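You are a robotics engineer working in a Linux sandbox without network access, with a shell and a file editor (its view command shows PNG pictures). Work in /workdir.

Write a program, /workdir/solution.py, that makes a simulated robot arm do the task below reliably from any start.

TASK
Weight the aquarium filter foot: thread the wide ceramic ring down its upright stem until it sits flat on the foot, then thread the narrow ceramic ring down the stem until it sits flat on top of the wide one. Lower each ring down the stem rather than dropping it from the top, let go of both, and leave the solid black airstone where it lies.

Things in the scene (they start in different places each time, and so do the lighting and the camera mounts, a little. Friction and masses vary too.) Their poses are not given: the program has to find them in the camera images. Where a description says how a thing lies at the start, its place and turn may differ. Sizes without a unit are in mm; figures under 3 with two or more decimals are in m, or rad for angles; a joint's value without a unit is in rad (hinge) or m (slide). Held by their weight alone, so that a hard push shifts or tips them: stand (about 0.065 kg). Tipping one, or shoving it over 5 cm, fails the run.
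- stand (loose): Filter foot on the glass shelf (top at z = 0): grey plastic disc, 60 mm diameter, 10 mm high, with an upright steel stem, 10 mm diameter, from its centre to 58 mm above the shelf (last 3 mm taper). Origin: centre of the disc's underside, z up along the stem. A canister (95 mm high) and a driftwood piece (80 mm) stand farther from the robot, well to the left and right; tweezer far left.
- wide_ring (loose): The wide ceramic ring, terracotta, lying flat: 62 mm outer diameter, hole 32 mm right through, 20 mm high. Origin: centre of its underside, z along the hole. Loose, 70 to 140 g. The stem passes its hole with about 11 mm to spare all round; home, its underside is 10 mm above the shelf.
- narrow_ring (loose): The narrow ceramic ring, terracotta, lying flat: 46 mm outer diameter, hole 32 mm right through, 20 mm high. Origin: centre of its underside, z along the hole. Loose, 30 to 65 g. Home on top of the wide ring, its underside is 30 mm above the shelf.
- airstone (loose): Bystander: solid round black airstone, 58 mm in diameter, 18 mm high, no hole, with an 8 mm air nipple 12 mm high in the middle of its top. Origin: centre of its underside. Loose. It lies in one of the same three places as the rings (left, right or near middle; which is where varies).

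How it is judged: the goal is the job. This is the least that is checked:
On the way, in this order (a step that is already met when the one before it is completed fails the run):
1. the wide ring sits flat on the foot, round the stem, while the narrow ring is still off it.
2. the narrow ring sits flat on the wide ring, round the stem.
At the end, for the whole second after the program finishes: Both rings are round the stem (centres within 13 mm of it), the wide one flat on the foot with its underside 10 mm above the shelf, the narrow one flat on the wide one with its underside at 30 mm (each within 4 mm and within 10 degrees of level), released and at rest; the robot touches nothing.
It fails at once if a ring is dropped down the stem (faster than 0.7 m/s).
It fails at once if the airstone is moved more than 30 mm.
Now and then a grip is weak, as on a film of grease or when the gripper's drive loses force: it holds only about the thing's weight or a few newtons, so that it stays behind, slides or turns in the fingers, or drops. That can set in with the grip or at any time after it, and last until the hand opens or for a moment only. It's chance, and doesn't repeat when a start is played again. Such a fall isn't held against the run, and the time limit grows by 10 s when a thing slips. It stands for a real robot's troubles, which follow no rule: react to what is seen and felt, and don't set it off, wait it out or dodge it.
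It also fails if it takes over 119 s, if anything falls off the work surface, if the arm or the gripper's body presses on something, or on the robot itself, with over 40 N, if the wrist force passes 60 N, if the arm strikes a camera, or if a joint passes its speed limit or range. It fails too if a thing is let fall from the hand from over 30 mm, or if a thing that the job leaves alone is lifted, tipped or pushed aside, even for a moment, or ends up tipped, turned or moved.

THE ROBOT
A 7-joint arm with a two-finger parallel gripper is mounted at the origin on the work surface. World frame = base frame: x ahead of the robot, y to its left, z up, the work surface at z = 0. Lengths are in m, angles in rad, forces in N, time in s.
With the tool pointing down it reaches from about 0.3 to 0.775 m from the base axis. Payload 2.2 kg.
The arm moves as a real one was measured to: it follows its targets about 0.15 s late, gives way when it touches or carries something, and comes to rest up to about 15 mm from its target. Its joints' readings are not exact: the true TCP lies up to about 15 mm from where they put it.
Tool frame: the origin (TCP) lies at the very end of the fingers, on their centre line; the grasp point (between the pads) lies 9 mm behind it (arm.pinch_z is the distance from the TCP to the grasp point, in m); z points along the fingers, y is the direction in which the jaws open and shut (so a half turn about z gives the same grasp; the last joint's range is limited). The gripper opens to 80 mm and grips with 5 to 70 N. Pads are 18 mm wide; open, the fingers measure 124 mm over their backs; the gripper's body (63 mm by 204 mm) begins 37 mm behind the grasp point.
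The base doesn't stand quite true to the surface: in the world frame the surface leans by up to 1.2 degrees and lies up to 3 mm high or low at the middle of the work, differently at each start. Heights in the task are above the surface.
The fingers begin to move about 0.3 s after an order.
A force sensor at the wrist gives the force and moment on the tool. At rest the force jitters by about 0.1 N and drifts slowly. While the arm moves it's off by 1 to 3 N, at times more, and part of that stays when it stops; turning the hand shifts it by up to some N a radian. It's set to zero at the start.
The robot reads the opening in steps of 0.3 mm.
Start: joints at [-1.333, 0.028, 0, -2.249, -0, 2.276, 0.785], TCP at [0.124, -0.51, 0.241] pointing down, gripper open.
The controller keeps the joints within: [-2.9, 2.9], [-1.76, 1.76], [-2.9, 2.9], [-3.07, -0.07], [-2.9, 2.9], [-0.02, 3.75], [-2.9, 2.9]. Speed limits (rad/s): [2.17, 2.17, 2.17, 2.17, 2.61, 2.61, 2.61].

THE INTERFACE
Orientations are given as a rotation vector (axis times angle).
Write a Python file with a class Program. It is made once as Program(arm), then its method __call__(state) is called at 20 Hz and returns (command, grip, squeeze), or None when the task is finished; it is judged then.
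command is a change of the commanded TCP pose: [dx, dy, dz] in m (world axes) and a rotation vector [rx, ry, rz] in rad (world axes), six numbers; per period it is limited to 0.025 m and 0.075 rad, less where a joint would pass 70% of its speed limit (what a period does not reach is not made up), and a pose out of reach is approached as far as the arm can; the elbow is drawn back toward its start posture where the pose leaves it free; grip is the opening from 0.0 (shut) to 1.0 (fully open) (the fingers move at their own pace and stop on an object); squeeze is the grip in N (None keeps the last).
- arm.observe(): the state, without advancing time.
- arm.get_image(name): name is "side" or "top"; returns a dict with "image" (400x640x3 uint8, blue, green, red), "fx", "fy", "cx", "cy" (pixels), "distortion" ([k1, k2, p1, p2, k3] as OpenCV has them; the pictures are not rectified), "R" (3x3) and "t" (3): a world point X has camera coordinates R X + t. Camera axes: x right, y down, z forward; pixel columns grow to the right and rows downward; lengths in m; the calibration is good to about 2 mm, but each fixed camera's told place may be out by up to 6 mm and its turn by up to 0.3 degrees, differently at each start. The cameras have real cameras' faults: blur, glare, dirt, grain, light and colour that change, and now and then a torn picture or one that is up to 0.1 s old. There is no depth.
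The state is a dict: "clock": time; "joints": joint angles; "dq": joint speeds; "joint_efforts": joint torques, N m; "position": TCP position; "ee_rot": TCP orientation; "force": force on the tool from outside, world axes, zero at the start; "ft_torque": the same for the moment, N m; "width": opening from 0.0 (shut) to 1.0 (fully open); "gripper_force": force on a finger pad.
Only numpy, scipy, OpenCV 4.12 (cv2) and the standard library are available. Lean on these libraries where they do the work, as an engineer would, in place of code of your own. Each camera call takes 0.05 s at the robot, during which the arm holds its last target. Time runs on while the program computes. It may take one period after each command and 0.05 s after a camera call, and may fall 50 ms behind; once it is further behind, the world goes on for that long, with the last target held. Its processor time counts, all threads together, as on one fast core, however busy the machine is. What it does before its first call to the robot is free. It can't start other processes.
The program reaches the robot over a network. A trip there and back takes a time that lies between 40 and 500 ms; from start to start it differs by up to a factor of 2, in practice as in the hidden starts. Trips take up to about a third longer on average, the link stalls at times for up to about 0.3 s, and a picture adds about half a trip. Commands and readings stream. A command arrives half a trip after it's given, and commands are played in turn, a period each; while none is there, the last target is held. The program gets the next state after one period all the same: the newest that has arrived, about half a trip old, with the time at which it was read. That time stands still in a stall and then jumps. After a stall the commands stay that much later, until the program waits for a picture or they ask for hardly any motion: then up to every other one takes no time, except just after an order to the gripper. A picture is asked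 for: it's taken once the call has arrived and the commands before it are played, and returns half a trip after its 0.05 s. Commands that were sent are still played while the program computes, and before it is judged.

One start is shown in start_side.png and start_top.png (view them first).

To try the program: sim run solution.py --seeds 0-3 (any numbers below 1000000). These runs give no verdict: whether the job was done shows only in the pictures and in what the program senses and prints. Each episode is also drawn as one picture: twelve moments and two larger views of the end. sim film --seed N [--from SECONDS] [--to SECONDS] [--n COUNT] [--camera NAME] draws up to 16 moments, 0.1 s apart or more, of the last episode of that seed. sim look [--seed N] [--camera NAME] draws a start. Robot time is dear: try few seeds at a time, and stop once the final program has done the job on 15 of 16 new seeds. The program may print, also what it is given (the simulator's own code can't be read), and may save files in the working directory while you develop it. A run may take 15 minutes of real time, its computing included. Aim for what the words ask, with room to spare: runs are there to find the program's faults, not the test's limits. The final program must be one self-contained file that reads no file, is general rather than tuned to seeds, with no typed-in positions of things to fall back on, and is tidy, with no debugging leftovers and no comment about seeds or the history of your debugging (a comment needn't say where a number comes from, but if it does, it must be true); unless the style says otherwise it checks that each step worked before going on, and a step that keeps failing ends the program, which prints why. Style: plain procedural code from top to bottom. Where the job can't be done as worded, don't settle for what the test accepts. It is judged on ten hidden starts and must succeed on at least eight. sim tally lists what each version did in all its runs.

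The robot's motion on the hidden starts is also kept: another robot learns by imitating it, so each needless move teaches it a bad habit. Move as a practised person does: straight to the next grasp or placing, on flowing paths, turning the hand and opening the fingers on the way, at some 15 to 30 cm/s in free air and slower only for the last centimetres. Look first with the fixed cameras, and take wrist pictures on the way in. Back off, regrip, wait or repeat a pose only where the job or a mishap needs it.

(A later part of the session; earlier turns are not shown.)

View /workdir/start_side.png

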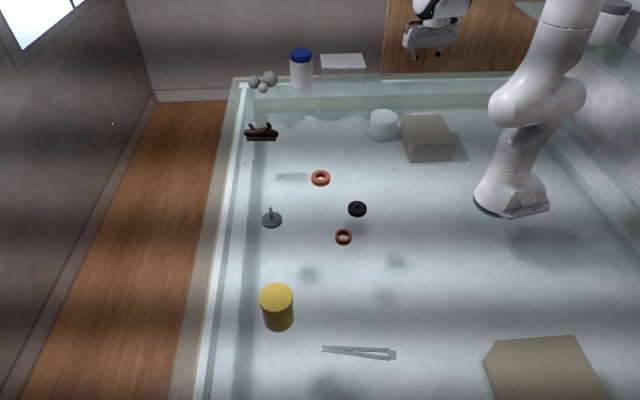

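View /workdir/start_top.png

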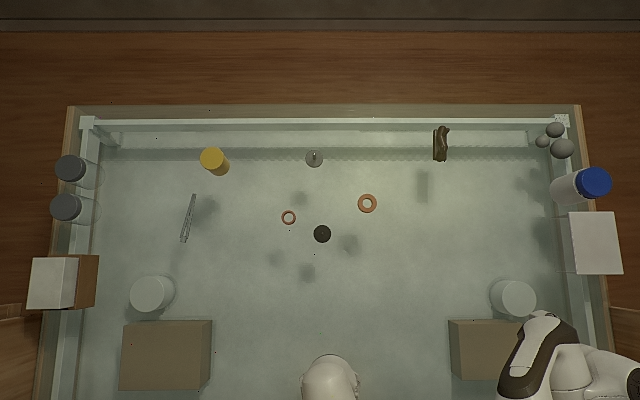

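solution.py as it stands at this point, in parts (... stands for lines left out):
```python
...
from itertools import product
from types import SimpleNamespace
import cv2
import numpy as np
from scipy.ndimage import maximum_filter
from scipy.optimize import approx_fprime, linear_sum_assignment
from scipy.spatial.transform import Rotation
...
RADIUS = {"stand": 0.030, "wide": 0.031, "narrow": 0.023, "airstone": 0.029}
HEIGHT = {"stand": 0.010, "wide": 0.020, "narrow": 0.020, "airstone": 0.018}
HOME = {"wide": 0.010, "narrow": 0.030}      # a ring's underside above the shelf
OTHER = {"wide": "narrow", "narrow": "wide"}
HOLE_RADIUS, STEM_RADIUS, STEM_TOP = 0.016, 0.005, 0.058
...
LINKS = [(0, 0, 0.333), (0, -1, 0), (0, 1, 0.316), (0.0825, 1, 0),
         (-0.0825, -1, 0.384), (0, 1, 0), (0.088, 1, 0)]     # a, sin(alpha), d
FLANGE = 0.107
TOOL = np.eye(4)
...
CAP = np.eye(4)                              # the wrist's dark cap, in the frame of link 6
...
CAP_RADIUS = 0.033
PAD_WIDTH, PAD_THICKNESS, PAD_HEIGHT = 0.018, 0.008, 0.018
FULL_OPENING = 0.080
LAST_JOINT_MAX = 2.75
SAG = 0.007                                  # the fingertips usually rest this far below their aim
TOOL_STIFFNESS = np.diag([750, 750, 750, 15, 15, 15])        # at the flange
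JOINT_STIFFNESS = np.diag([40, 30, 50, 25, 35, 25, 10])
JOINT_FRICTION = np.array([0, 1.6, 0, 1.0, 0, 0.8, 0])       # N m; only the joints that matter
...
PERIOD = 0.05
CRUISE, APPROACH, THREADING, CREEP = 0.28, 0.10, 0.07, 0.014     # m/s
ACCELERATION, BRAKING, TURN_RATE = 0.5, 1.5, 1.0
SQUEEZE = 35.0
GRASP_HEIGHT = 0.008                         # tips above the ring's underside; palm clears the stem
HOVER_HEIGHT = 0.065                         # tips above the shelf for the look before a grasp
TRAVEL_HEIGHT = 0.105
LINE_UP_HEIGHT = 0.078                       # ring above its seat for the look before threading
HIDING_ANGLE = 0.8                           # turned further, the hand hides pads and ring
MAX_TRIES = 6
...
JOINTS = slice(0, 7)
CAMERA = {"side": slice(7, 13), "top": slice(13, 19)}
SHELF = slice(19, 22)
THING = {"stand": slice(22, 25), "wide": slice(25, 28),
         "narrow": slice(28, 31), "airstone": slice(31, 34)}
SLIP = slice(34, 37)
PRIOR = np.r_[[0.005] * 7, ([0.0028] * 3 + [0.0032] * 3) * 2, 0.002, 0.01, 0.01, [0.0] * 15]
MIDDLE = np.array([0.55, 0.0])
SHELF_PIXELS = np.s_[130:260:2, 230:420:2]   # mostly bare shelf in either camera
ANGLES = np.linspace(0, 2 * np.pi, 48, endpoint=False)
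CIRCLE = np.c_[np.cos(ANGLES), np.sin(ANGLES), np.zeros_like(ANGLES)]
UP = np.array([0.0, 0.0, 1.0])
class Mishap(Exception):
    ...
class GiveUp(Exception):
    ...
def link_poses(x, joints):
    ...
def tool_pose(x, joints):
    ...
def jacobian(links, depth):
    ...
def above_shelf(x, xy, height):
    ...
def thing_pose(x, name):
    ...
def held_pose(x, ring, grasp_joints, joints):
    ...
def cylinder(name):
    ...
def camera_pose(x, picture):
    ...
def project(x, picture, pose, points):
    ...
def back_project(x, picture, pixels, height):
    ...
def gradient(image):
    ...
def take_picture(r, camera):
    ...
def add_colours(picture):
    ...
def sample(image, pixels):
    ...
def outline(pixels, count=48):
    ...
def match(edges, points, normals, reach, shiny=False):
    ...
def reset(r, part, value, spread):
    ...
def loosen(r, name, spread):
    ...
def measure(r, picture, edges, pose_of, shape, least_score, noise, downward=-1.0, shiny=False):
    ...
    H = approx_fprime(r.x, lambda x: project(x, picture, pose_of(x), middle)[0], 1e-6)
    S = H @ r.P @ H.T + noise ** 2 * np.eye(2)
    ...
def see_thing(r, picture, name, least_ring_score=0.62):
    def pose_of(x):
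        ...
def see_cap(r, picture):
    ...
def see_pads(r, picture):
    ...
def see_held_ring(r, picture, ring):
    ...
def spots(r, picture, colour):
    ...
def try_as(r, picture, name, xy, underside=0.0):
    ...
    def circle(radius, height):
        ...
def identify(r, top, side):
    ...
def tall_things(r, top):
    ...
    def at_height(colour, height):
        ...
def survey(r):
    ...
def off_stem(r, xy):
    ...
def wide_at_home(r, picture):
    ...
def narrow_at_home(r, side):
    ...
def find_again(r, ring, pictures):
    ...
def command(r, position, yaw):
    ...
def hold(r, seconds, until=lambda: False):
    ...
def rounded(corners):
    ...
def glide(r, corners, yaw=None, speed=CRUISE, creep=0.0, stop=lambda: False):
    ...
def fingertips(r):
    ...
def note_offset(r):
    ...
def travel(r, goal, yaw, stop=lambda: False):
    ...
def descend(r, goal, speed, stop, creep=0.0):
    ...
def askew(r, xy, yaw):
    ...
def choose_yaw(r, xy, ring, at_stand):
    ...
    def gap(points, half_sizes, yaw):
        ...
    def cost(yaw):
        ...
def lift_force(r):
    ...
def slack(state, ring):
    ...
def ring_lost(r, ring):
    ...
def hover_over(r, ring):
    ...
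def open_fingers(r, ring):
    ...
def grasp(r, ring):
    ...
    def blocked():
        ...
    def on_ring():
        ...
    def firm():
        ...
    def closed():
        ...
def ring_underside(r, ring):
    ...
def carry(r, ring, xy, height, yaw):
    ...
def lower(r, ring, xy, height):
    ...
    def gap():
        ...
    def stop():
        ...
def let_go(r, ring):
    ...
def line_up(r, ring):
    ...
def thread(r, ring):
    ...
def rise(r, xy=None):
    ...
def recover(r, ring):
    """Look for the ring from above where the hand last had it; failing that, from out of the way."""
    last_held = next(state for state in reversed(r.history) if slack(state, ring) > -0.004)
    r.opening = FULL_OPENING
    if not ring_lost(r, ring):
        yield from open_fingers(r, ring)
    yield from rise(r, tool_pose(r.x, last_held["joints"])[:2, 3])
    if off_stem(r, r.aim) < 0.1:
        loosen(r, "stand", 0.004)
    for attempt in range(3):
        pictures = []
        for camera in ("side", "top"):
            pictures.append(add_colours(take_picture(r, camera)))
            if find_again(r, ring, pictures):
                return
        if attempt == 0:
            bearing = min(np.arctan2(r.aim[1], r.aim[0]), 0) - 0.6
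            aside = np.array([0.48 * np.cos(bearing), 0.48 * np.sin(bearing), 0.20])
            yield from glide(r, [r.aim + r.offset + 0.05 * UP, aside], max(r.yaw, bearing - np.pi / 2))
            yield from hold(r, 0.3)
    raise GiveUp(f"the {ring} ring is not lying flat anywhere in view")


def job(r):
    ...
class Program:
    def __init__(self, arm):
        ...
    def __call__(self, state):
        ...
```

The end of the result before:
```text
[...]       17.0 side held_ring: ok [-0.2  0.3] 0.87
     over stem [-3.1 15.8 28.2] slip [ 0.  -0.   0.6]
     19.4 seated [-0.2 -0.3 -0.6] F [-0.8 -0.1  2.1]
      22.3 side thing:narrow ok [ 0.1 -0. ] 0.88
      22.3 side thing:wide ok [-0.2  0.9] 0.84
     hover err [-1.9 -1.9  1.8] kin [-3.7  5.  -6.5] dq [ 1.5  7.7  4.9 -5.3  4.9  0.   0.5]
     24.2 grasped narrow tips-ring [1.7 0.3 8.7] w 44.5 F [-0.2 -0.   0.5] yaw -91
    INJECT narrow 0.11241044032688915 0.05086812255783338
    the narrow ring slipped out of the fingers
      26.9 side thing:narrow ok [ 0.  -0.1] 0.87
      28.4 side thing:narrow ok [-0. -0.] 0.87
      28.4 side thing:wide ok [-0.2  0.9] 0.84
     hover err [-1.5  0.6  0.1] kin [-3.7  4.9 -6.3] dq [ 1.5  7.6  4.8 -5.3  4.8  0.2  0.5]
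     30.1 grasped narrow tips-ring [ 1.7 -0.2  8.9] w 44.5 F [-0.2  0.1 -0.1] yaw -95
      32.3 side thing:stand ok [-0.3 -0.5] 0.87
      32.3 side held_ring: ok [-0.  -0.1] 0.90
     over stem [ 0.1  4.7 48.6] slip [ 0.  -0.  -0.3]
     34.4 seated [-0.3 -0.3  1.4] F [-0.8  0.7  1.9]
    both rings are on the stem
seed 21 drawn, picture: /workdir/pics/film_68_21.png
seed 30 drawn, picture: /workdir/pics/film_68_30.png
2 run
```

```bash
cd /workdir; python3 - <<'E'
s=open('solution.py').read()
a='''    if off_stem(r, r.aim) < 0.1:
        loosen(r, "stand", 0.004)
'''
assert a in s
s=s.replace(a,'''    if off_stem(r, r.aim) < 0.15:             # a falling ring can shove the stand
        loosen(r, "stand", 0.012 if ring == "wide" else 0.004)
''')
open('solution.py','w').write(s)
E
cat solution.py | head -330
```

```bash
cd /workdir; sed -n '331,$p' solution.py; awk 'length>120' solution.py
```

```text
"""Thread the wide and then the narrow ceramic ring onto the filter foot's stem.

Neither the joint readings nor the cameras' told poses are exact enough alone. The outlines
of the things, of the dark cap on the wrist and of the black finger pads are therefore matched
in the pictures and fed to one Kalman filter, which holds the joint offsets, the cameras'
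errors, the shelf's plane and the places of the things.

Everything that moves the arm is a generator that yields one command per period.
"""
from itertools import product
from types import SimpleNamespace

import cv2
import numpy as np
from scipy.ndimage import maximum_filter
from scipy.optimize import approx_fprime, linear_sum_assignment
from scipy.spatial.transform import Rotation

# Things
RADIUS = {"stand": 0.030, "wide": 0.031, "narrow": 0.023, "airstone": 0.029}
HEIGHT = {"stand": 0.010, "wide": 0.020, "narrow": 0.020, "airstone": 0.018}
HOME = {"wide": 0.010, "narrow": 0.030}      # a ring's underside above the shelf
OTHER = {"wide": "narrow", "narrow": "wide"}
HOLE_RADIUS, STEM_RADIUS, STEM_TOP = 0.016, 0.005, 0.058

# Robot
LINKS = [(0, 0, 0.333), (0, -1, 0), (0, 1, 0.316), (0.0825, 1, 0),
         (-0.0825, -1, 0.384), (0, 1, 0), (0.088, 1, 0)]     # a, sin(alpha), d
FLANGE = 0.107
TOOL = np.eye(4)
TOOL[:3, :3] = Rotation.from_euler("z", -np.pi / 4).as_matrix()
TOOL[2, 3] = 0.2192
CAP = np.eye(4)                              # the wrist's dark cap, in the frame of link 6
CAP[:3, :3] = Rotation.from_euler("xz", [-90, -10], degrees=True).as_matrix()
CAP[:3, 3] = 0.088, 0.072, 0.0
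CAP_RADIUS = 0.033
PAD_WIDTH, PAD_THICKNESS, PAD_HEIGHT = 0.018, 0.008, 0.018
FULL_OPENING = 0.080
LAST_JOINT_MAX = 2.75
SAG = 0.007                                  # the fingertips usually rest this far below their aim
TOOL_STIFFNESS = np.diag([750, 750, 750, 15, 15, 15])        # at the flange
JOINT_STIFFNESS = np.diag([40, 30, 50, 25, 35, 25, 10])
JOINT_FRICTION = np.array([0, 1.6, 0, 1.0, 0, 0.8, 0])       # N m; only the joints that matter

# Motion
PERIOD = 0.05
CRUISE, APPROACH, THREADING, CREEP = 0.28, 0.10, 0.07, 0.014     # m/s
ACCELERATION, BRAKING, TURN_RATE = 0.5, 1.5, 1.0
SQUEEZE = 35.0
GRASP_HEIGHT = 0.008                         # tips above the ring's underside; palm clears the stem
HOVER_HEIGHT = 0.065                         # tips above the shelf for the look before a grasp
TRAVEL_HEIGHT = 0.105
LINE_UP_HEIGHT = 0.078                       # ring above its seat for the look before threading
HIDING_ANGLE = 0.8                           # turned further, the hand hides pads and ring
MAX_TRIES = 6

# Places in the filter's state; a thing has x, y and its underside's height above the shelf
JOINTS = slice(0, 7)
CAMERA = {"side": slice(7, 13), "top": slice(13, 19)}
SHELF = slice(19, 22)
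THING = {"stand": slice(22, 25), "wide": slice(25, 28),
         "narrow": slice(28, 31), "airstone": slice(31, 34)}
SLIP = slice(34, 37)
PRIOR = np.r_[[0.005] * 7, ([0.0028] * 3 + [0.0032] * 3) * 2, 0.002, 0.01, 0.01, [0.0] * 15]
MIDDLE = np.array([0.55, 0.0])
SHELF_PIXELS = np.s_[130:260:2, 230:420:2]   # mostly bare shelf in either camera

ANGLES = np.linspace(0, 2 * np.pi, 48, endpoint=False)
CIRCLE = np.c_[np.cos(ANGLES), np.sin(ANGLES), np.zeros_like(ANGLES)]
UP = np.array([0.0, 0.0, 1.0])


class Mishap(Exception):
    """A step did not work; the job can go on after a fresh look. Arguments: the ring, the trouble."""


class GiveUp(Exception):
    """The job cannot be finished."""


# ---------------------------------------------------------------- geometry under the estimate x

def link_poses(x, joints):
    poses = [np.eye(4)]
    for (a, sa, d), angle in zip(LINKS, joints + x[JOINTS]):
        c, s, ca = np.cos(angle), np.sin(angle), 1 - abs(sa)
        poses.append(poses[-1] @ np.array([[c, -s, 0, a], [s * ca, c * ca, -sa, -d * sa],
                                           [s * sa, c * sa, ca, d * ca], [0, 0, 0, 1]]))
    return np.array(poses[1:])


def tool_pose(x, joints):
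    return link_poses(x, joints)[6] @ TOOL


def jacobian(links, depth):
    """Jacobian of the point that lies this far along the last joint's axis."""
    axes, origins = links[:, :3, 2], links[:, :3, 3]
    return np.c_[np.cross(axes, origins[6] + depth * axes[6] - origins), axes].T


def above_shelf(x, xy, height):
    return np.r_[xy[:2], x[SHELF] @ np.r_[1, xy[:2] - MIDDLE] + height]


def thing_pose(x, name):
    """Pose of a thing's middle."""
    place = x[THING[name]]
    pose = np.eye(4)
    pose[:3, 3] = above_shelf(x, place, place[2] + HEIGHT[name] / 2)
    return pose


def held_pose(x, ring, grasp_joints, joints):
    """Pose of the middle of the ring in the hand. The closing jaws centred it between them."""
    offset = np.eye(4)
    offset[:, 3] = np.linalg.solve(tool_pose(x, grasp_joints), thing_pose(x, ring)[:, 3])
    offset[1, 3] = 0.0
    offset[:3, 3] += x[SLIP]
    return tool_pose(x, joints) @ offset


def cylinder(name):
    """A thing's rims as the cameras show them: blur makes dark things look a little smaller."""
    rim, half = CIRCLE * (RADIUS[name] - 0.0013), UP * (HEIGHT[name] / 2 - 0.0008)
    return np.r_[rim - half, rim + half]


def camera_pose(x, picture):
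    error = x[CAMERA[picture.camera]]
    turn = cv2.Rodrigues(error[:3])[0]
    return turn @ picture.R, turn @ picture.t + error[3:]


def project(x, picture, pose, points):
    R, t = camera_pose(x, picture)
    world = points @ pose[:3, :3].T + pose[:3, 3]
    return cv2.projectPoints(world, cv2.Rodrigues(R)[0], t, picture.K, picture.distortion)[0][:, 0]


def back_project(x, picture, pixels, height):
    """Where the pixels' rays are at a given height."""
    R, t = camera_pose(x, picture)
    rays = cv2.undistortPoints(np.array(pixels, float).reshape(-1, 1, 2), picture.K, picture.distortion)
    rays, eye = np.c_[rays[:, 0], np.ones(len(rays))] @ R, -R.T @ t
    return (eye + rays * (height - eye[2]) / rays[:, 2:])[:, :2]


# ---------------------------------------------------------------- pictures

def gradient(image):
    return np.dstack([cv2.Sobel(image, -1, 1, 0, scale=1 / 8), cv2.Sobel(image, -1, 0, 1, scale=1 / 8)])


def take_picture(r, camera):
    """A picture with edge fields in which dark things, or rings, have outward gradients."""
    shot = r.arm.get_image(camera)
    r.state = r.arm.observe()
    image = cv2.GaussianBlur(shot["image"].astype(np.float32), (0, 0), 0.6)
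    level = image / np.maximum(np.median(image[SHELF_PIXELS], axis=(0, 1)), 1).astype(np.float32)
    blue, green, red = cv2.split(level)
    return SimpleNamespace(
        camera=camera, image=shot["image"], R=shot["R"], t=shot["t"], distortion=shot["distortion"],
        K=np.array([[shot["fx"], 0, shot["cx"]], [0, shot["fy"], shot["cy"]], [0, 0, 1]]),
        joints=r.state["joints"], width=r.state["width"] * FULL_OPENING,
        dark_edges=gradient((blue + green + red) / 3),
        ring_edges=gradient((blue + green) / 2 - 2 * (red - green) / (red + green + 0.2)))


def add_colours(picture):
    """Add maps of how much darker and redder a pixel is than its surroundings, and yellower than the shelf."""
    image = cv2.GaussianBlur(picture.image.astype(np.float32), (0, 0), 0.6)
    surroundings = cv2.medianBlur(picture.image, 51).astype(np.float32)
    blue, green, red = cv2.split(np.log((image + 15) / (surroundings + 15)))
    picture.dark, picture.red = -(blue + green + red) / 3, red - green
    yellow = np.log((image[..., 1] + 15) / (image[..., 0] + 15))
    picture.yellow = yellow - np.median(yellow[SHELF_PIXELS])
    return picture


def sample(image, pixels):
    return cv2.remap(image, pixels.astype(np.float32)[None], None, cv2.INTER_LINEAR)[0]


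def outline(pixels, count=48):
    """Evenly spread points on the pixels' convex hull, and their outward normals."""
    hull = cv2.convexHull(pixels.astype(np.float32))[:, 0].astype(float)
    edges = np.roll(hull, -1, axis=0) - hull
    lengths = np.linalg.norm(edges, axis=1)
    starts = np.r_[0, np.cumsum(lengths)]
    along = (np.arange(count) + 0.5) / count * starts[-1]
    i = np.searchsorted(starts, along) - 1
    tangents = edges[i] / lengths[i, None]
    return hull[i] + tangents * (along - starts[i])[:, None], np.c_[tangents[:, 1], -tangents[:, 0]]


def match(edges, points, normals, reach, shiny=False):
    """The shift in pixels that best lays an outline on the edges, and a score of up to 1."""
    best = np.zeros(2)
    for span, step, power in ((reach, 0.75, 1.0), (0.8, 0.1, 0.5)):
        steps = np.arange(-span, span + 1e-6, step)
        shifts = best + np.stack(np.meshgrid(steps, steps), -1).reshape(-1, 2)
        slopes = cv2.remap(edges, (shifts[:, None] + points).astype(np.float32), None, cv2.INTER_CUBIC)
        outward, strength = (slopes * normals).sum(2), np.linalg.norm(slopes, axis=2) + 0.04
        if shiny:
            outward = np.maximum(outward, -0.7 * outward)
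        i = np.argmax((outward / strength ** power).mean(1))
        best = shifts[i]
    return best, (outward[i] / strength[i]).mean()


# ---------------------------------------------------------------- the filter

def reset(r, part, value, spread):
    r.x[part] = value
    r.P[part, :] = r.P[:, part] = 0.0
    r.P[part, part] = np.diag(np.square(spread))


def loosen(r, name, spread):
    """Allow for a thing having moved by about this much."""
    r.P[THING[name], THING[name]] += np.diag([spread, spread, 0]) ** 2


def measure(r, picture, edges, pose_of, shape, least_score, noise, downward=-1.0, shiny=False):
    """Match a convex shape near where it is expected and, if it is there, update the estimate.

    Only that part of the outline counts whose normal points down in the picture by `downward` or more.
    """
    points, normals = outline(project(r.x, picture, pose_of(r.x), shape))
    keep = normals[:, 1] >= downward - 1e-6
    middle = shape.mean(0, keepdims=True)
    H = approx_fprime(r.x, lambda x: project(x, picture, pose_of(x), middle)[0], 1e-6)
    S = H @ r.P @ H.T + noise ** 2 * np.eye(2)
    reach = np.clip(3.5 * np.sqrt(S.diagonal().max()), 3, 14)
    shift, score = match(edges, points[keep], normals[keep], reach, shiny)
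    if score < least_score or shift @ np.linalg.solve(S, shift) > 20:
        return False
    gain = r.P @ H.T @ np.linalg.inv(S)
    r.x += gain @ shift
    r.P -= gain @ S @ gain.T
    return True


def see_thing(r, picture, name, least_ring_score=0.62):
    def pose_of(x):
        return thing_pose(x, name)

    if name in HOME:
        return measure(r, picture, picture.ring_edges, pose_of, cylinder(name), least_ring_score, 0.3)
    covered = name == "stand" and "wide" in r.home
    return measure(r, picture, picture.dark_edges, pose_of, cylinder(name), 0.45, 1.0 if covered else 0.35,
                   downward=0.3 if covered else -1.0, shiny=name == "stand")


def see_cap(r, picture):
    return measure(r, picture, picture.dark_edges, lambda x: link_poses(x, picture.joints)[5] @ CAP,
                   CIRCLE * CAP_RADIUS, 0.5, 0.5)


def see_pads(r, picture):
    """Measure each finger pad that has no dark thing behind it; True if one was found."""
    pose = tool_pose(r.x, picture.joints)
    eye = np.linalg.solve(pose, np.r_[-picture.R.T @ picture.t, 1])
    found = False
    for side in (-1, 1):
        inner = side * picture.width / 2
        near = np.sign(eye[0]) * PAD_WIDTH / 2
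        corners = list(product([near], [inner, inner + side * PAD_THICKNESS], [0, -PAD_HEIGHT]))
        if side * (inner - eye[1]) > 0:      # the gripping face is turned to the camera
            corners += product([-near], [inner], [0, -PAD_HEIGHT])
        shape = np.array(corners)
        if sample(r.dark_things, project(r.x, picture, pose, shape)).max() == 0:
            found |= measure(r, picture, picture.dark_edges, lambda x: tool_pose(x, picture.joints),
                             shape, 0.55, 0.6, downward=-0.3)
    return found


def see_held_ring(r, picture, ring):
    return measure(r, picture, picture.ring_edges, lambda x: held_pose(x, ring, r.grasp_joints, picture.joints),
                   cylinder(ring), 0.4, 0.6, downward=0.3)


# ---------------------------------------------------------------- finding things

def spots(r, picture, colour):
    """The places within reach where a colour map has its strongest blobs."""
    blurred = cv2.GaussianBlur(colour, (0, 0), 5)
    rows, columns = np.nonzero(blurred == maximum_filter(blurred, 15))
    places = back_project(r.x, picture, np.c_[columns, rows][np.argsort(-blurred[rows, columns])], 0.01)
    return places[(places[:, 0] > 0.25) & (np.linalg.norm(places, axis=1) < 0.79) & (abs(places[:, 1]) < 0.45)][:8]


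def try_as(r, picture, name, xy, underside=0.0):
    """How well a thing fits near a place: its outline, its face's colours, and any hole or stem."""
    pose = np.eye(4)
    pose[:3, 3] = above_shelf(r.x, xy, underside + HEIGHT[name] / 2)
    edges = picture.ring_edges if name in HOME else picture.dark_edges
    pixels = project(r.x, picture, pose, cylinder(name))
    shift, score = match(edges, *outline(pixels), 7, shiny=name == "stand")

    def circle(radius, height):
        return project(r.x, picture, pose, CIRCLE * radius + UP * (height - HEIGHT[name] / 2)) + shift

    face = circle(RADIUS[name] - 0.004, HEIGHT[name])
    fit = SimpleNamespace(score=score, xy=back_project(r.x, picture, pixels.mean(0) + shift, pose[2, 3])[0],
                          red=np.median(sample(picture.red, face)), dark=np.median(sample(picture.dark, face)))
    if picture.camera == "top":
        points, normals = outline(circle(HOLE_RADIUS - 0.001, HEIGHT[name] / 2))
        fit.hole = match(picture.ring_edges, points, -normals, 0.75)[1]
    elif name == "stand":
        stem = np.r_[circle(STEM_RADIUS, 0.02), circle(STEM_RADIUS, STEM_TOP)]
        fit.stem = match(edges, *outline(stem), 0.75, shiny=True)[1]
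    return fit


def identify(r, top, side):
    """Share out the blobs of both pictures among the four things; returns their rough places."""
    places = []
    for picture in (top, side):
        for xy in spots(r, picture, abs(picture.dark) + 2 * np.maximum(picture.red, 0)):
            if all(np.linalg.norm(xy - other) > 0.04 for other in places):
                places.append(xy)
    likeness, fitted = np.zeros((len(THING), len(places))), {}
    for (i, name), (j, xy) in product(enumerate(THING), enumerate(places)):
        above, beside = try_as(r, top, name, xy), try_as(r, side, name, xy)
        ringlike = 0.5 * above.hole + min(above.red + beside.red, 0.5)
        likeness[i, j] = above.score + beside.score + (ringlike if name in HOME else -ringlike)
        if name == "airstone":
            likeness[i, j] += 0.3 * min(above.dark + beside.dark, 2.2)
```

```text
        if name == "stand":
            likeness[i, j] += 0.7 * beside.stem
        fitted[name, j] = above.xy if above.score > 0.6 else beside.xy
    chosen = linear_sum_assignment(likeness, maximize=True)[1]
    return {name: fitted[name, j] for name, j in zip(THING, chosen)}


def tall_things(r, top):
    """Points of the shelf under the yellow canister and the dark driftwood."""
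    sideways = np.arange(0.18, 0.48, 0.005)
    points = np.array(list(product(np.arange(0.58, 0.82, 0.005), np.r_[-sideways, sideways])))

    def at_height(colour, height):
        pixels = project(r.x, top, np.eye(4), np.c_[points, np.full(len(points), height)])
        return sample(cv2.medianBlur(colour, 5), pixels)

    keep = (at_height(top.yellow, 0.015) > 0.3) & (at_height(top.yellow, 0.09) > 0.3)
    keep |= (at_height(top.dark, 0.06) > 0.55) & (at_height(top.yellow, 0.06) < 0.4)
    for name in THING:
        keep &= np.linalg.norm(points - r.x[THING[name]][:2], axis=1) > RADIUS[name] + 0.035
    return points[keep]


def survey(r):
    """Find all four things, and the tall things to keep clear of, while the arm is out of the way."""
    for _ in range(4):
        r.x, r.P = np.zeros(len(PRIOR)), np.diag(PRIOR ** 2)
        top, side = add_colours(take_picture(r, "top")), add_colours(take_picture(r, "side"))
        places = identify(r, top, side)
        views = []
        for name in ("wide", "narrow", "airstone", "stand"):
            reset(r, THING[name], [*places[name], 0], [0.02, 0.02, 0])
            views.append(sum(see_thing(r, picture, name) for picture in (top, side)))
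        if sum(views) >= 7:
            r.tall, r.side_eye = tall_things(r, top), (-side.R.T @ side.t)[:2]
            r.dark_things = cv2.dilate((side.dark > 0.7).astype(np.uint8), np.ones((5, 5), np.uint8))
            r.foot_red = {p.camera: try_as(r, p, "stand", places["stand"]).red for p in (top, side)}
            return
    raise GiveUp("the stand, the two rings and the airstone could not all be found")


def off_stem(r, xy):
    return np.linalg.norm(xy[:2] - r.x[THING["stand"]][:2])


def wide_at_home(r, picture):
    """Whether the wide ring shows round the stem; if not, the estimate is left as it was."""
    stem = r.x[THING["stand"]][:2]
    if try_as(r, picture, "wide", stem, HOME["wide"]).red < r.foot_red[picture.camera] + 0.08:
        return False
    before = r.x.copy(), r.P.copy()
    reset(r, THING["wide"], [*stem, HOME["wide"]], [0.006, 0.006, 0.001])
    if see_thing(r, picture, "wide") and off_stem(r, r.x[THING["wide"]]) < 0.016:
        return True
    r.x, r.P = before
    return False


def narrow_at_home(r, side):
    """Whether the dark hole on top of the stack is at the narrow ring's height, not the wide one's."""
    rims = {ring: project(r.x, side, np.eye(4), CIRCLE * (HOLE_RADIUS - 0.001)
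                          + above_shelf(r.x, r.x[THING["wide"]], HOME[ring] + HEIGHT[ring])) for ring in HOME}
    shift, score = match(side.dark_edges, *outline(rims["narrow"]), 7)
    to_wide = rims["wide"].mean(0) - rims["narrow"].mean(0)
    return score > 0.5 and np.linalg.norm(shift) < 5 and np.linalg.norm(shift - to_wide) > 2


def find_again(r, ring, pictures):
    """Find a ring after a mishap, at home or wherever it has come to lie. The side picture is first."""
    if ring == "wide":
        at_home = any(wide_at_home(r, picture) for picture in pictures)
    else:
        at_home = narrow_at_home(r, pictures[0])
    known = np.r_[[r.x[THING[name]][:2] for name in THING if name != ring], r.tall]
    fits = []
    for picture in pictures:
        other = project(r.x, picture, thing_pose(r.x, OTHER[ring]), 1.2 * cylinder(OTHER[ring]))
        red = cv2.fillConvexPoly(picture.red.copy(), cv2.convexHull(other.round().astype(np.int32)), 0)
        fits += [try_as(r, picture, ring, xy) for xy in spots(r, picture, red)]
    fits = [fit for fit in fits if fit.score > 0.72 and fit.red > 0.08
            and np.linalg.norm(known - fit.xy, axis=1).min() > (0.045 if at_home else 0.02)]
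    if at_home and not (fits and ring == "narrow"):
        r.home.add(ring)
        return True
    r.home.discard(ring)
    if not fits:
        return False
    xy = max(fits, key=lambda fit: fit.score).xy
    propped = any(np.linalg.norm(xy - r.x[THING[name]][:2]) < RADIUS[name] + RADIUS[ring]
                  for name in THING if name != ring)
    reset(r, THING[ring], [*xy, 0.008 * propped], [0.015, 0.015, 0.008 * propped])
    views = sum(see_thing(r, picture, ring) for picture in pictures)
    return views >= (2 if propped else 1)


# ---------------------------------------------------------------- moving

def command(r, position, yaw):
    """Step to a pose, leading it by as much as friction holds the joints back.

    Without the lead the hand drifts sideways by a centimetre whenever it turns from down to up.
    """
    links = link_poses(r.x, r.state["joints"])
    at_tips, at_flange = jacobian(links, TOOL[2, 3]), jacobian(links, FLANGE)
    turns = np.linalg.pinv(at_tips) @ np.r_[position - r.aim, 0, 0, yaw - r.yaw]
    r.joint_sense = np.clip(r.joint_sense + np.clip(turns / 0.0015, -0.6, 0.6), -1, 1)
    stiffness = at_flange.T @ TOOL_STIFFNESS @ at_flange + JOINT_STIFFNESS
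    lead = at_tips @ np.linalg.solve(stiffness, JOINT_FRICTION * r.joint_sense)
    place = position + lead[:3]
    turn = Rotation.from_rotvec(lead[3:]) * Rotation.from_euler("xz", [np.pi, yaw])
    change = np.r_[place - r.sent_place, (turn * r.sent_turn.inv()).as_rotvec()]
    r.aim, r.yaw, r.sent_place, r.sent_turn = position, yaw, place, turn
    return change, r.opening / FULL_OPENING, SQUEEZE


def hold(r, seconds, until=lambda: False):
    for _ in range(round(seconds / PERIOD)):
        if until():
            return True
        yield command(r, r.aim, r.yaw)
    return until()


def rounded(corners):
    """Points about 1 mm apart along a polyline whose corners are cut by parabolas."""
    t = np.linspace(0, 1, 100)[:, None]
    pieces = [corners[:1]]
    for i in range(1, len(corners) - 1):
        cuts = []
        for j in (i - 1, i + 1):
            leg = corners[j] - corners[i]
            share = 0.6 if j in (0, len(corners) - 1) else 0.5
            cuts.append(corners[i] + leg * min(share, 0.15 / (np.linalg.norm(leg) + 1e-9)))
        pieces.append((1 - t) ** 2 * cuts[0] + 2 * t * (1 - t) * corners[i] + t ** 2 * cuts[1])
    points = np.concatenate(pieces + [corners[-1:]])
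    along = np.r_[0, np.cumsum(np.linalg.norm(np.diff(points, axis=0), axis=1) + 1e-9)]
    even = np.linspace(0, along[-1], int(along[-1] / 0.001) + 3)
    return np.column_stack([np.interp(even, along, axis) for axis in points.T]), even


def glide(r, corners, yaw=None, speed=CRUISE, creep=0.0, stop=lambda: False):
    """Take the fingertips past the corners, creeping over the last stretch; True if stopped early."""
    path, along = rounded(np.array([r.aim] + [corner - r.offset for corner in corners]))
    across = np.r_[0, np.cumsum(np.linalg.norm(np.diff(path[:, :2], axis=0), axis=1) + 1e-6)]
    share = across / across[-1]
    yaws = r.yaw + (0 if yaw is None else yaw - r.yaw) * share ** 2 * (3 - 2 * share)
    bend = np.linalg.norm(np.gradient(np.gradient(path, along, axis=0), along, axis=0), axis=1)
    limit = np.minimum(np.sqrt(2 * ACCELERATION / (bend + 1e-6)), TURN_RATE / (abs(np.gradient(yaws, along)) + 1e-6))
    limit = np.minimum(limit, np.where(along > along[-1] - creep, CREEP, speed))
    limit[-1] = 0.0
    ahead = limit ** 2 + 2 * ACCELERATION * along
    limit = np.sqrt(np.minimum.accumulate(ahead[::-1])[::-1] - 2 * ACCELERATION * along + 1e-5)

    done, pace, stopped = 0.0, 0.0, False
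    while done < along[-1]:
        stopped = stopped or stop()
        for _ in range(5):
            pace += (-BRAKING if stopped else ACCELERATION) * PERIOD / 5
            pace = np.clip(pace, 0, np.interp(done, along, limit))
            done += pace * PERIOD / 5
        if pace == 0:
            break
        yield command(r, np.array([np.interp(done, along, axis) for axis in path.T]), np.interp(done, along, yaws))
    return stopped


def fingertips(r):
    return tool_pose(r.x, r.state["joints"])[:3, 3]


def note_offset(r):
    """Note where the fingertips will be relative to the aim during the coming descent.

    Along the arm's reach it keeps to its aim while descending, wherever it had come to rest.
    """
    outward = np.r_[r.aim[:2], 0] / np.linalg.norm(r.aim[:2])
    r.offset = fingertips(r) - r.aim - outward * ((r.state["position"] - r.aim) @ outward)


def travel(r, goal, yaw, stop=lambda: False):
    """Arc over everything and come down on the goal, so that joint friction acts as in a descent."""
    start = r.aim + r.offset
    height = max(goal[2] + 0.022, above_shelf(r.x, goal, TRAVEL_HEIGHT)[2])
    corners = [np.r_[goal[:2], height], goal]
    if start[2] > height + 0.08:             # from high up, swing round the base on the way down
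        middle = (start + corners[0]) / 2
        middle[:2] *= max(1, 0.40 / np.linalg.norm(middle[:2]))
        corners.insert(0, middle)
    elif start[2] < height - 0.01 and np.linalg.norm((goal - start)[:2]) > 0.025:
        corners.insert(0, np.r_[start[:2], height])
    elif np.linalg.norm((goal - start)[:2]) <= 0.025 and start[2] > goal[2] + 0.015:
        corners = [np.r_[goal[:2], goal[2] + 0.015], goal]
    return (yield from glide(r, corners, yaw, stop=stop))


def descend(r, goal, speed, stop, creep=0.0):
    """Line up over the goal in the first centimetres, then go straight down to it."""
    lined_up = np.r_[goal[:2], (r.aim + r.offset)[2] - 0.006]
    return (yield from glide(r, [lined_up, np.r_[goal[:2], lined_up[2] - 0.012], goal],
                             speed=speed, creep=creep, stop=stop))


def askew(r, xy, yaw):
    """How far the hand is turned from showing its broad side to the side camera."""
    view = r.side_eye - xy[:2]
    return abs((yaw - np.arctan2(view[1], view[0]) + np.pi / 2) % np.pi - np.pi / 2)


def choose_yaw(r, xy, ring, at_stand):
    """The hand's turn that clears the neighbours, shows the pads to the side camera and turns least."""
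    def gap(points, half_sizes, yaw):
        c, s = np.cos(yaw), np.sin(yaw)
        outside = abs((points - xy) @ np.array([[c, -s], [s, c]])) - half_sizes
        return np.min(np.linalg.norm(np.maximum(outside, 0), axis=1) + np.minimum(outside.max(1), 0), initial=1.0)

    rims = {name: r.x[THING[name]][:2] + CIRCLE[:, :2] * RADIUS[name] for name in THING}
    low = np.concatenate([rims[name] for name in THING if name != ring
                          and not (at_stand and (name == "stand" or name in r.home))])
    stem = r.x[THING["stand"]][:2] + CIRCLE[:, :2] * STEM_RADIUS
    tall = r.tall if at_stand else np.r_[r.tall, stem]

    def cost(yaw):
        room = min(gap(low, [0.011, FULL_OPENING / 2 + 0.018], yaw), gap(tall, [0.032, 0.102], yaw))
        return 150 * max(0, 0.018 - room) + max(0, askew(r, xy, yaw) - 0.35) + 0.3 * abs(yaw - r.yaw)

    lowest = np.pi / 4 + np.arctan2(xy[1], xy[0]) - LAST_JOINT_MAX
    yaws = np.r_[r.yaw, lowest + np.arange(0, np.pi, 0.04)]
    return min(yaws[yaws >= lowest], key=cost)


# ---------------------------------------------------------------- the steps

def lift_force(r):
    return np.median([state["force"][2] for state in r.history[-3:]])


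def slack(state, ring):
    """How much wider than the ring the fingers stand."""
    return state["width"] * FULL_OPENING - 2 * RADIUS[ring]


def ring_lost(r, ring):
    return slack(r.state, ring) < -0.008


def hover_over(r, ring):
    """Go above the ring and measure it and the hand; returns the side picture."""
    place = r.x[THING[ring]]
    yield from travel(r, above_shelf(r.x, place, HOVER_HEIGHT + place[2]), choose_yaw(r, place[:2], ring, False))
    yield from hold(r, 0.3)
    hidden = askew(r, r.aim, r.yaw) > HIDING_ANGLE
    loosen(r, ring, 0.001)
    for _ in range(3):
        if hidden or not r.seen_from_top:
            r.seen_from_top = see_cap(r, take_picture(r, "top"))
        side = take_picture(r, "side")
        hand_seen = [see_cap(r, side), not hidden and see_pads(r, side)]
        if r.seen_from_top and any(hand_seen) and (hidden or see_thing(r, side, ring, 0.45)):
            note_offset(r)
            return side
    raise Mishap(ring, "and the hand could not both be seen before the grasp")


def open_fingers(r, ring):
    r.opening = FULL_OPENING
    if not (yield from hold(r, 2.5, until=lambda: slack(r.state, ring) > 0.005)):
        raise GiveUp("the fingers do not open")


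def grasp(r, ring):
    place = r.x[THING[ring]]
    rest = lift_force(r)

    def blocked():
        return lift_force(r) - rest > 7

    def on_ring():
        return abs(slack(r.state, ring)) < 0.004

    def firm():
        return r.state["gripper_force"] > SQUEEZE / 2

    def closed():
        stalled = all(abs(slack(state, ring)) < 0.004 for state in r.history[-8:])
        return blocked() or ring_lost(r, ring) or firm() or stalled

    if (yield from descend(r, above_shelf(r.x, place, place[2] + GRASP_HEIGHT), APPROACH, blocked)):
        raise Mishap(ring, "was not reached: the fingers met something on the way down")
    for _ in range(3):
        r.opening = 2 * RADIUS[ring] - 0.016     # so that they cannot shut on the stem after a slip
        yield from hold(r, 2.0, until=closed)
        yield from hold(r, 0.2, until=on_ring)
        if blocked() or not on_ring():
            raise Mishap(ring, "did not end up between the fingers")
        if firm():
            r.grasp_joints = r.state["joints"]
            reset(r, SLIP, 0.0, [0.001, 0.0005, 0.004])
            return
        print(f"the grip on the {ring} ring is weak")
        yield from open_fingers(r, ring)
    raise Mishap(ring, "could not be gripped firmly")


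def ring_underside(r, ring):
    return held_pose(r.x, ring, r.grasp_joints, r.state["joints"])[:3, 3] - UP * HEIGHT[ring] / 2


def carry(r, ring, xy, height, yaw):
    """Bring the held ring's underside to a height above a place."""
    goal = above_shelf(r.x, xy, height) + fingertips(r) - ring_underside(r, ring)
    yield from travel(r, goal, yaw, stop=lambda: ring_lost(r, ring))
    if (yield from hold(r, 0.3, until=lambda: ring_lost(r, ring))):
        raise Mishap(ring, "slipped out of the fingers")


def lower(r, ring, xy, height):
    """Lower the held ring until it bears on something; returns how far above its seat that was."""
    note_offset(r)
    seat = above_shelf(r.x, xy, height)
    rest = lift_force(r)

    def gap():
        return ring_underside(r, ring)[2] - seat[2]

    def stop():
        return ring_lost(r, ring) or lift_force(r) - rest > (2.0 if gap() < 0.008 else 4.5)

    beyond = 0.020
    goal = seat + fingertips(r) - ring_underside(r, ring) - UP * beyond
    stopped = yield from descend(r, goal, THREADING, stop, creep=beyond + 0.004)
    stopped = stopped or (yield from hold(r, 0.8, until=stop))
    if ring_lost(r, ring):
        raise Mishap(ring, "slipped out of the fingers while it was lowered")
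    if not stopped:
        raise Mishap(ring, "met nothing at the height of its seat")
    return gap()


def let_go(r, ring):
    """Take the pressure off while the fingers open, so that the hand does not sink afterwards."""
    r.opening = FULL_OPENING
    here = r.aim + r.offset
    yield from glide(r, [np.r_[here[:2], max(here[2], fingertips(r)[2] - 0.002)]], speed=APPROACH)
    yield from open_fingers(r, ring)


def line_up(r, ring):
    """Measure hand, ring and stand above the stem; False if the ring no longer sits well in the hand."""
    for spread in (0.001, 0.012):
        side = take_picture(r, "side")
        if ring_lost(r, ring):
            raise Mishap(ring, "slipped out of the fingers above the stem")
        see_cap(r, side)
        loosen(r, "stand", spread)
        stand_seen = see_thing(r, side, "stand")
        ring_seen = askew(r, r.aim, r.yaw) > HIDING_ANGLE or see_held_ring(r, side, ring)
        if stand_seen and ring_seen:
            break
    return ring_seen and abs(r.x[SLIP][2]) < 0.011


def thread(r, ring):
    """Carry the held ring to the stem and seat it; failing that, lay it back where it lay."""
    source, source_yaw = r.x[THING[ring]].copy(), r.yaw
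    for _ in range(2):
        stem = r.x[THING["stand"]][:2]
        yield from carry(r, ring, stem, HOME[ring] + LINE_UP_HEIGHT, choose_yaw(r, stem, ring, True))
        if not line_up(r, ring):
            break
        gap = yield from lower(r, ring, r.x[THING["stand"]][:2], HOME[ring])
        if gap < 0.016:
            reset(r, THING[ring], [*ring_underside(r, ring)[:2], HOME[ring]], [0.003, 0.003, 0.001])
            r.home.add(ring)
            yield from let_go(r, ring)
            return
        print(f"the {ring} ring caught {gap * 1000:.0f} mm above its seat")
        loosen(r, "stand", 0.008)
    yield from carry(r, ring, source, 0.040, source_yaw)
    yield from lower(r, ring, source, source[2])
    yield from let_go(r, ring)
    raise Mishap(ring, "would not go on as it was held")


def rise(r, xy=None):
    """Lift the empty hand clear of everything, and on to above a place if one is given."""
    here = r.aim + r.offset
    corners = [np.r_[here[:2], max(here[2], above_shelf(r.x, here, TRAVEL_HEIGHT)[2])]]
    if xy is not None and np.linalg.norm(xy - here[:2]) > 0.03:
        corners.append(np.r_[xy, corners[0][2]])
    yield from glide(r, corners)
    yield from hold(r, 0.15)


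def recover(r, ring):
    """Look for the ring from above where the hand last had it; failing that, from out of the way."""
    last_held = next(state for state in reversed(r.history) if slack(state, ring) > -0.004)
    r.opening = FULL_OPENING
    if not ring_lost(r, ring):
        yield from open_fingers(r, ring)
    yield from rise(r, tool_pose(r.x, last_held["joints"])[:2, 3])
    if off_stem(r, r.aim) < 0.15:             # a falling ring can shove the stand
        loosen(r, "stand", 0.012 if ring == "wide" else 0.004)
    for attempt in range(3):
        pictures = []
        for camera in ("side", "top"):
            pictures.append(add_colours(take_picture(r, camera)))
            if find_again(r, ring, pictures):
                return
        if attempt == 0:
            bearing = min(np.arctan2(r.aim[1], r.aim[0]), 0) - 0.6
            aside = np.array([0.48 * np.cos(bearing), 0.48 * np.sin(bearing), 0.20])
            yield from glide(r, [r.aim + r.offset + 0.05 * UP, aside], max(r.yaw, bearing - np.pi / 2))
            yield from hold(r, 0.3)
    raise GiveUp(f"the {ring} ring is not lying flat anywhere in view")


def job(r):
    survey(r)
    for _ in range(MAX_TRIES):
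        try:
            if "wide" not in r.home:
                yield from hover_over(r, "wide")
                yield from grasp(r, "wide")
                yield from thread(r, "wide")
            side = yield from hover_over(r, "narrow")
            if not (wide_at_home(r, add_colours(side)) or wide_at_home(r, add_colours(take_picture(r, "top")))):
                raise Mishap("wide", "is not seen on the foot")
            yield from grasp(r, "narrow")
            yield from thread(r, "narrow")
            yield from rise(r)
            if not narrow_at_home(r, take_picture(r, "side")):
                raise Mishap("narrow", "is not seen on the wide one")
        except Mishap as mishap:
            ring, trouble = mishap.args
            print(f"the {ring} ring {trouble}")
            yield from recover(r, ring)
        if len(r.home) == 2:
            print("both rings are on the stem")
            return
    raise GiveUp(f"the job was not done in {MAX_TRIES} tries")


class Program:
    def __init__(self, arm):
        self.robot = SimpleNamespace(arm=arm, history=[], opening=FULL_OPENING, offset=-SAG * UP,
                                     joint_sense=np.zeros(7), home=set(), seen_from_top=False)
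        self.steps = None

    def __call__(self, state):
        r = self.robot
        r.state = state
        r.history.append(state)
        if self.steps is None:
            r.sent_place, r.sent_turn = np.array(state["position"]), Rotation.from_rotvec(state["ee_rot"])
            r.aim, r.yaw = r.sent_place, r.sent_turn.as_euler("xyz")[2]
            self.steps = job(r)
        try:
            return next(self.steps, None)
        except GiveUp as reason:
            print("giving up:", reason)
            return None
```

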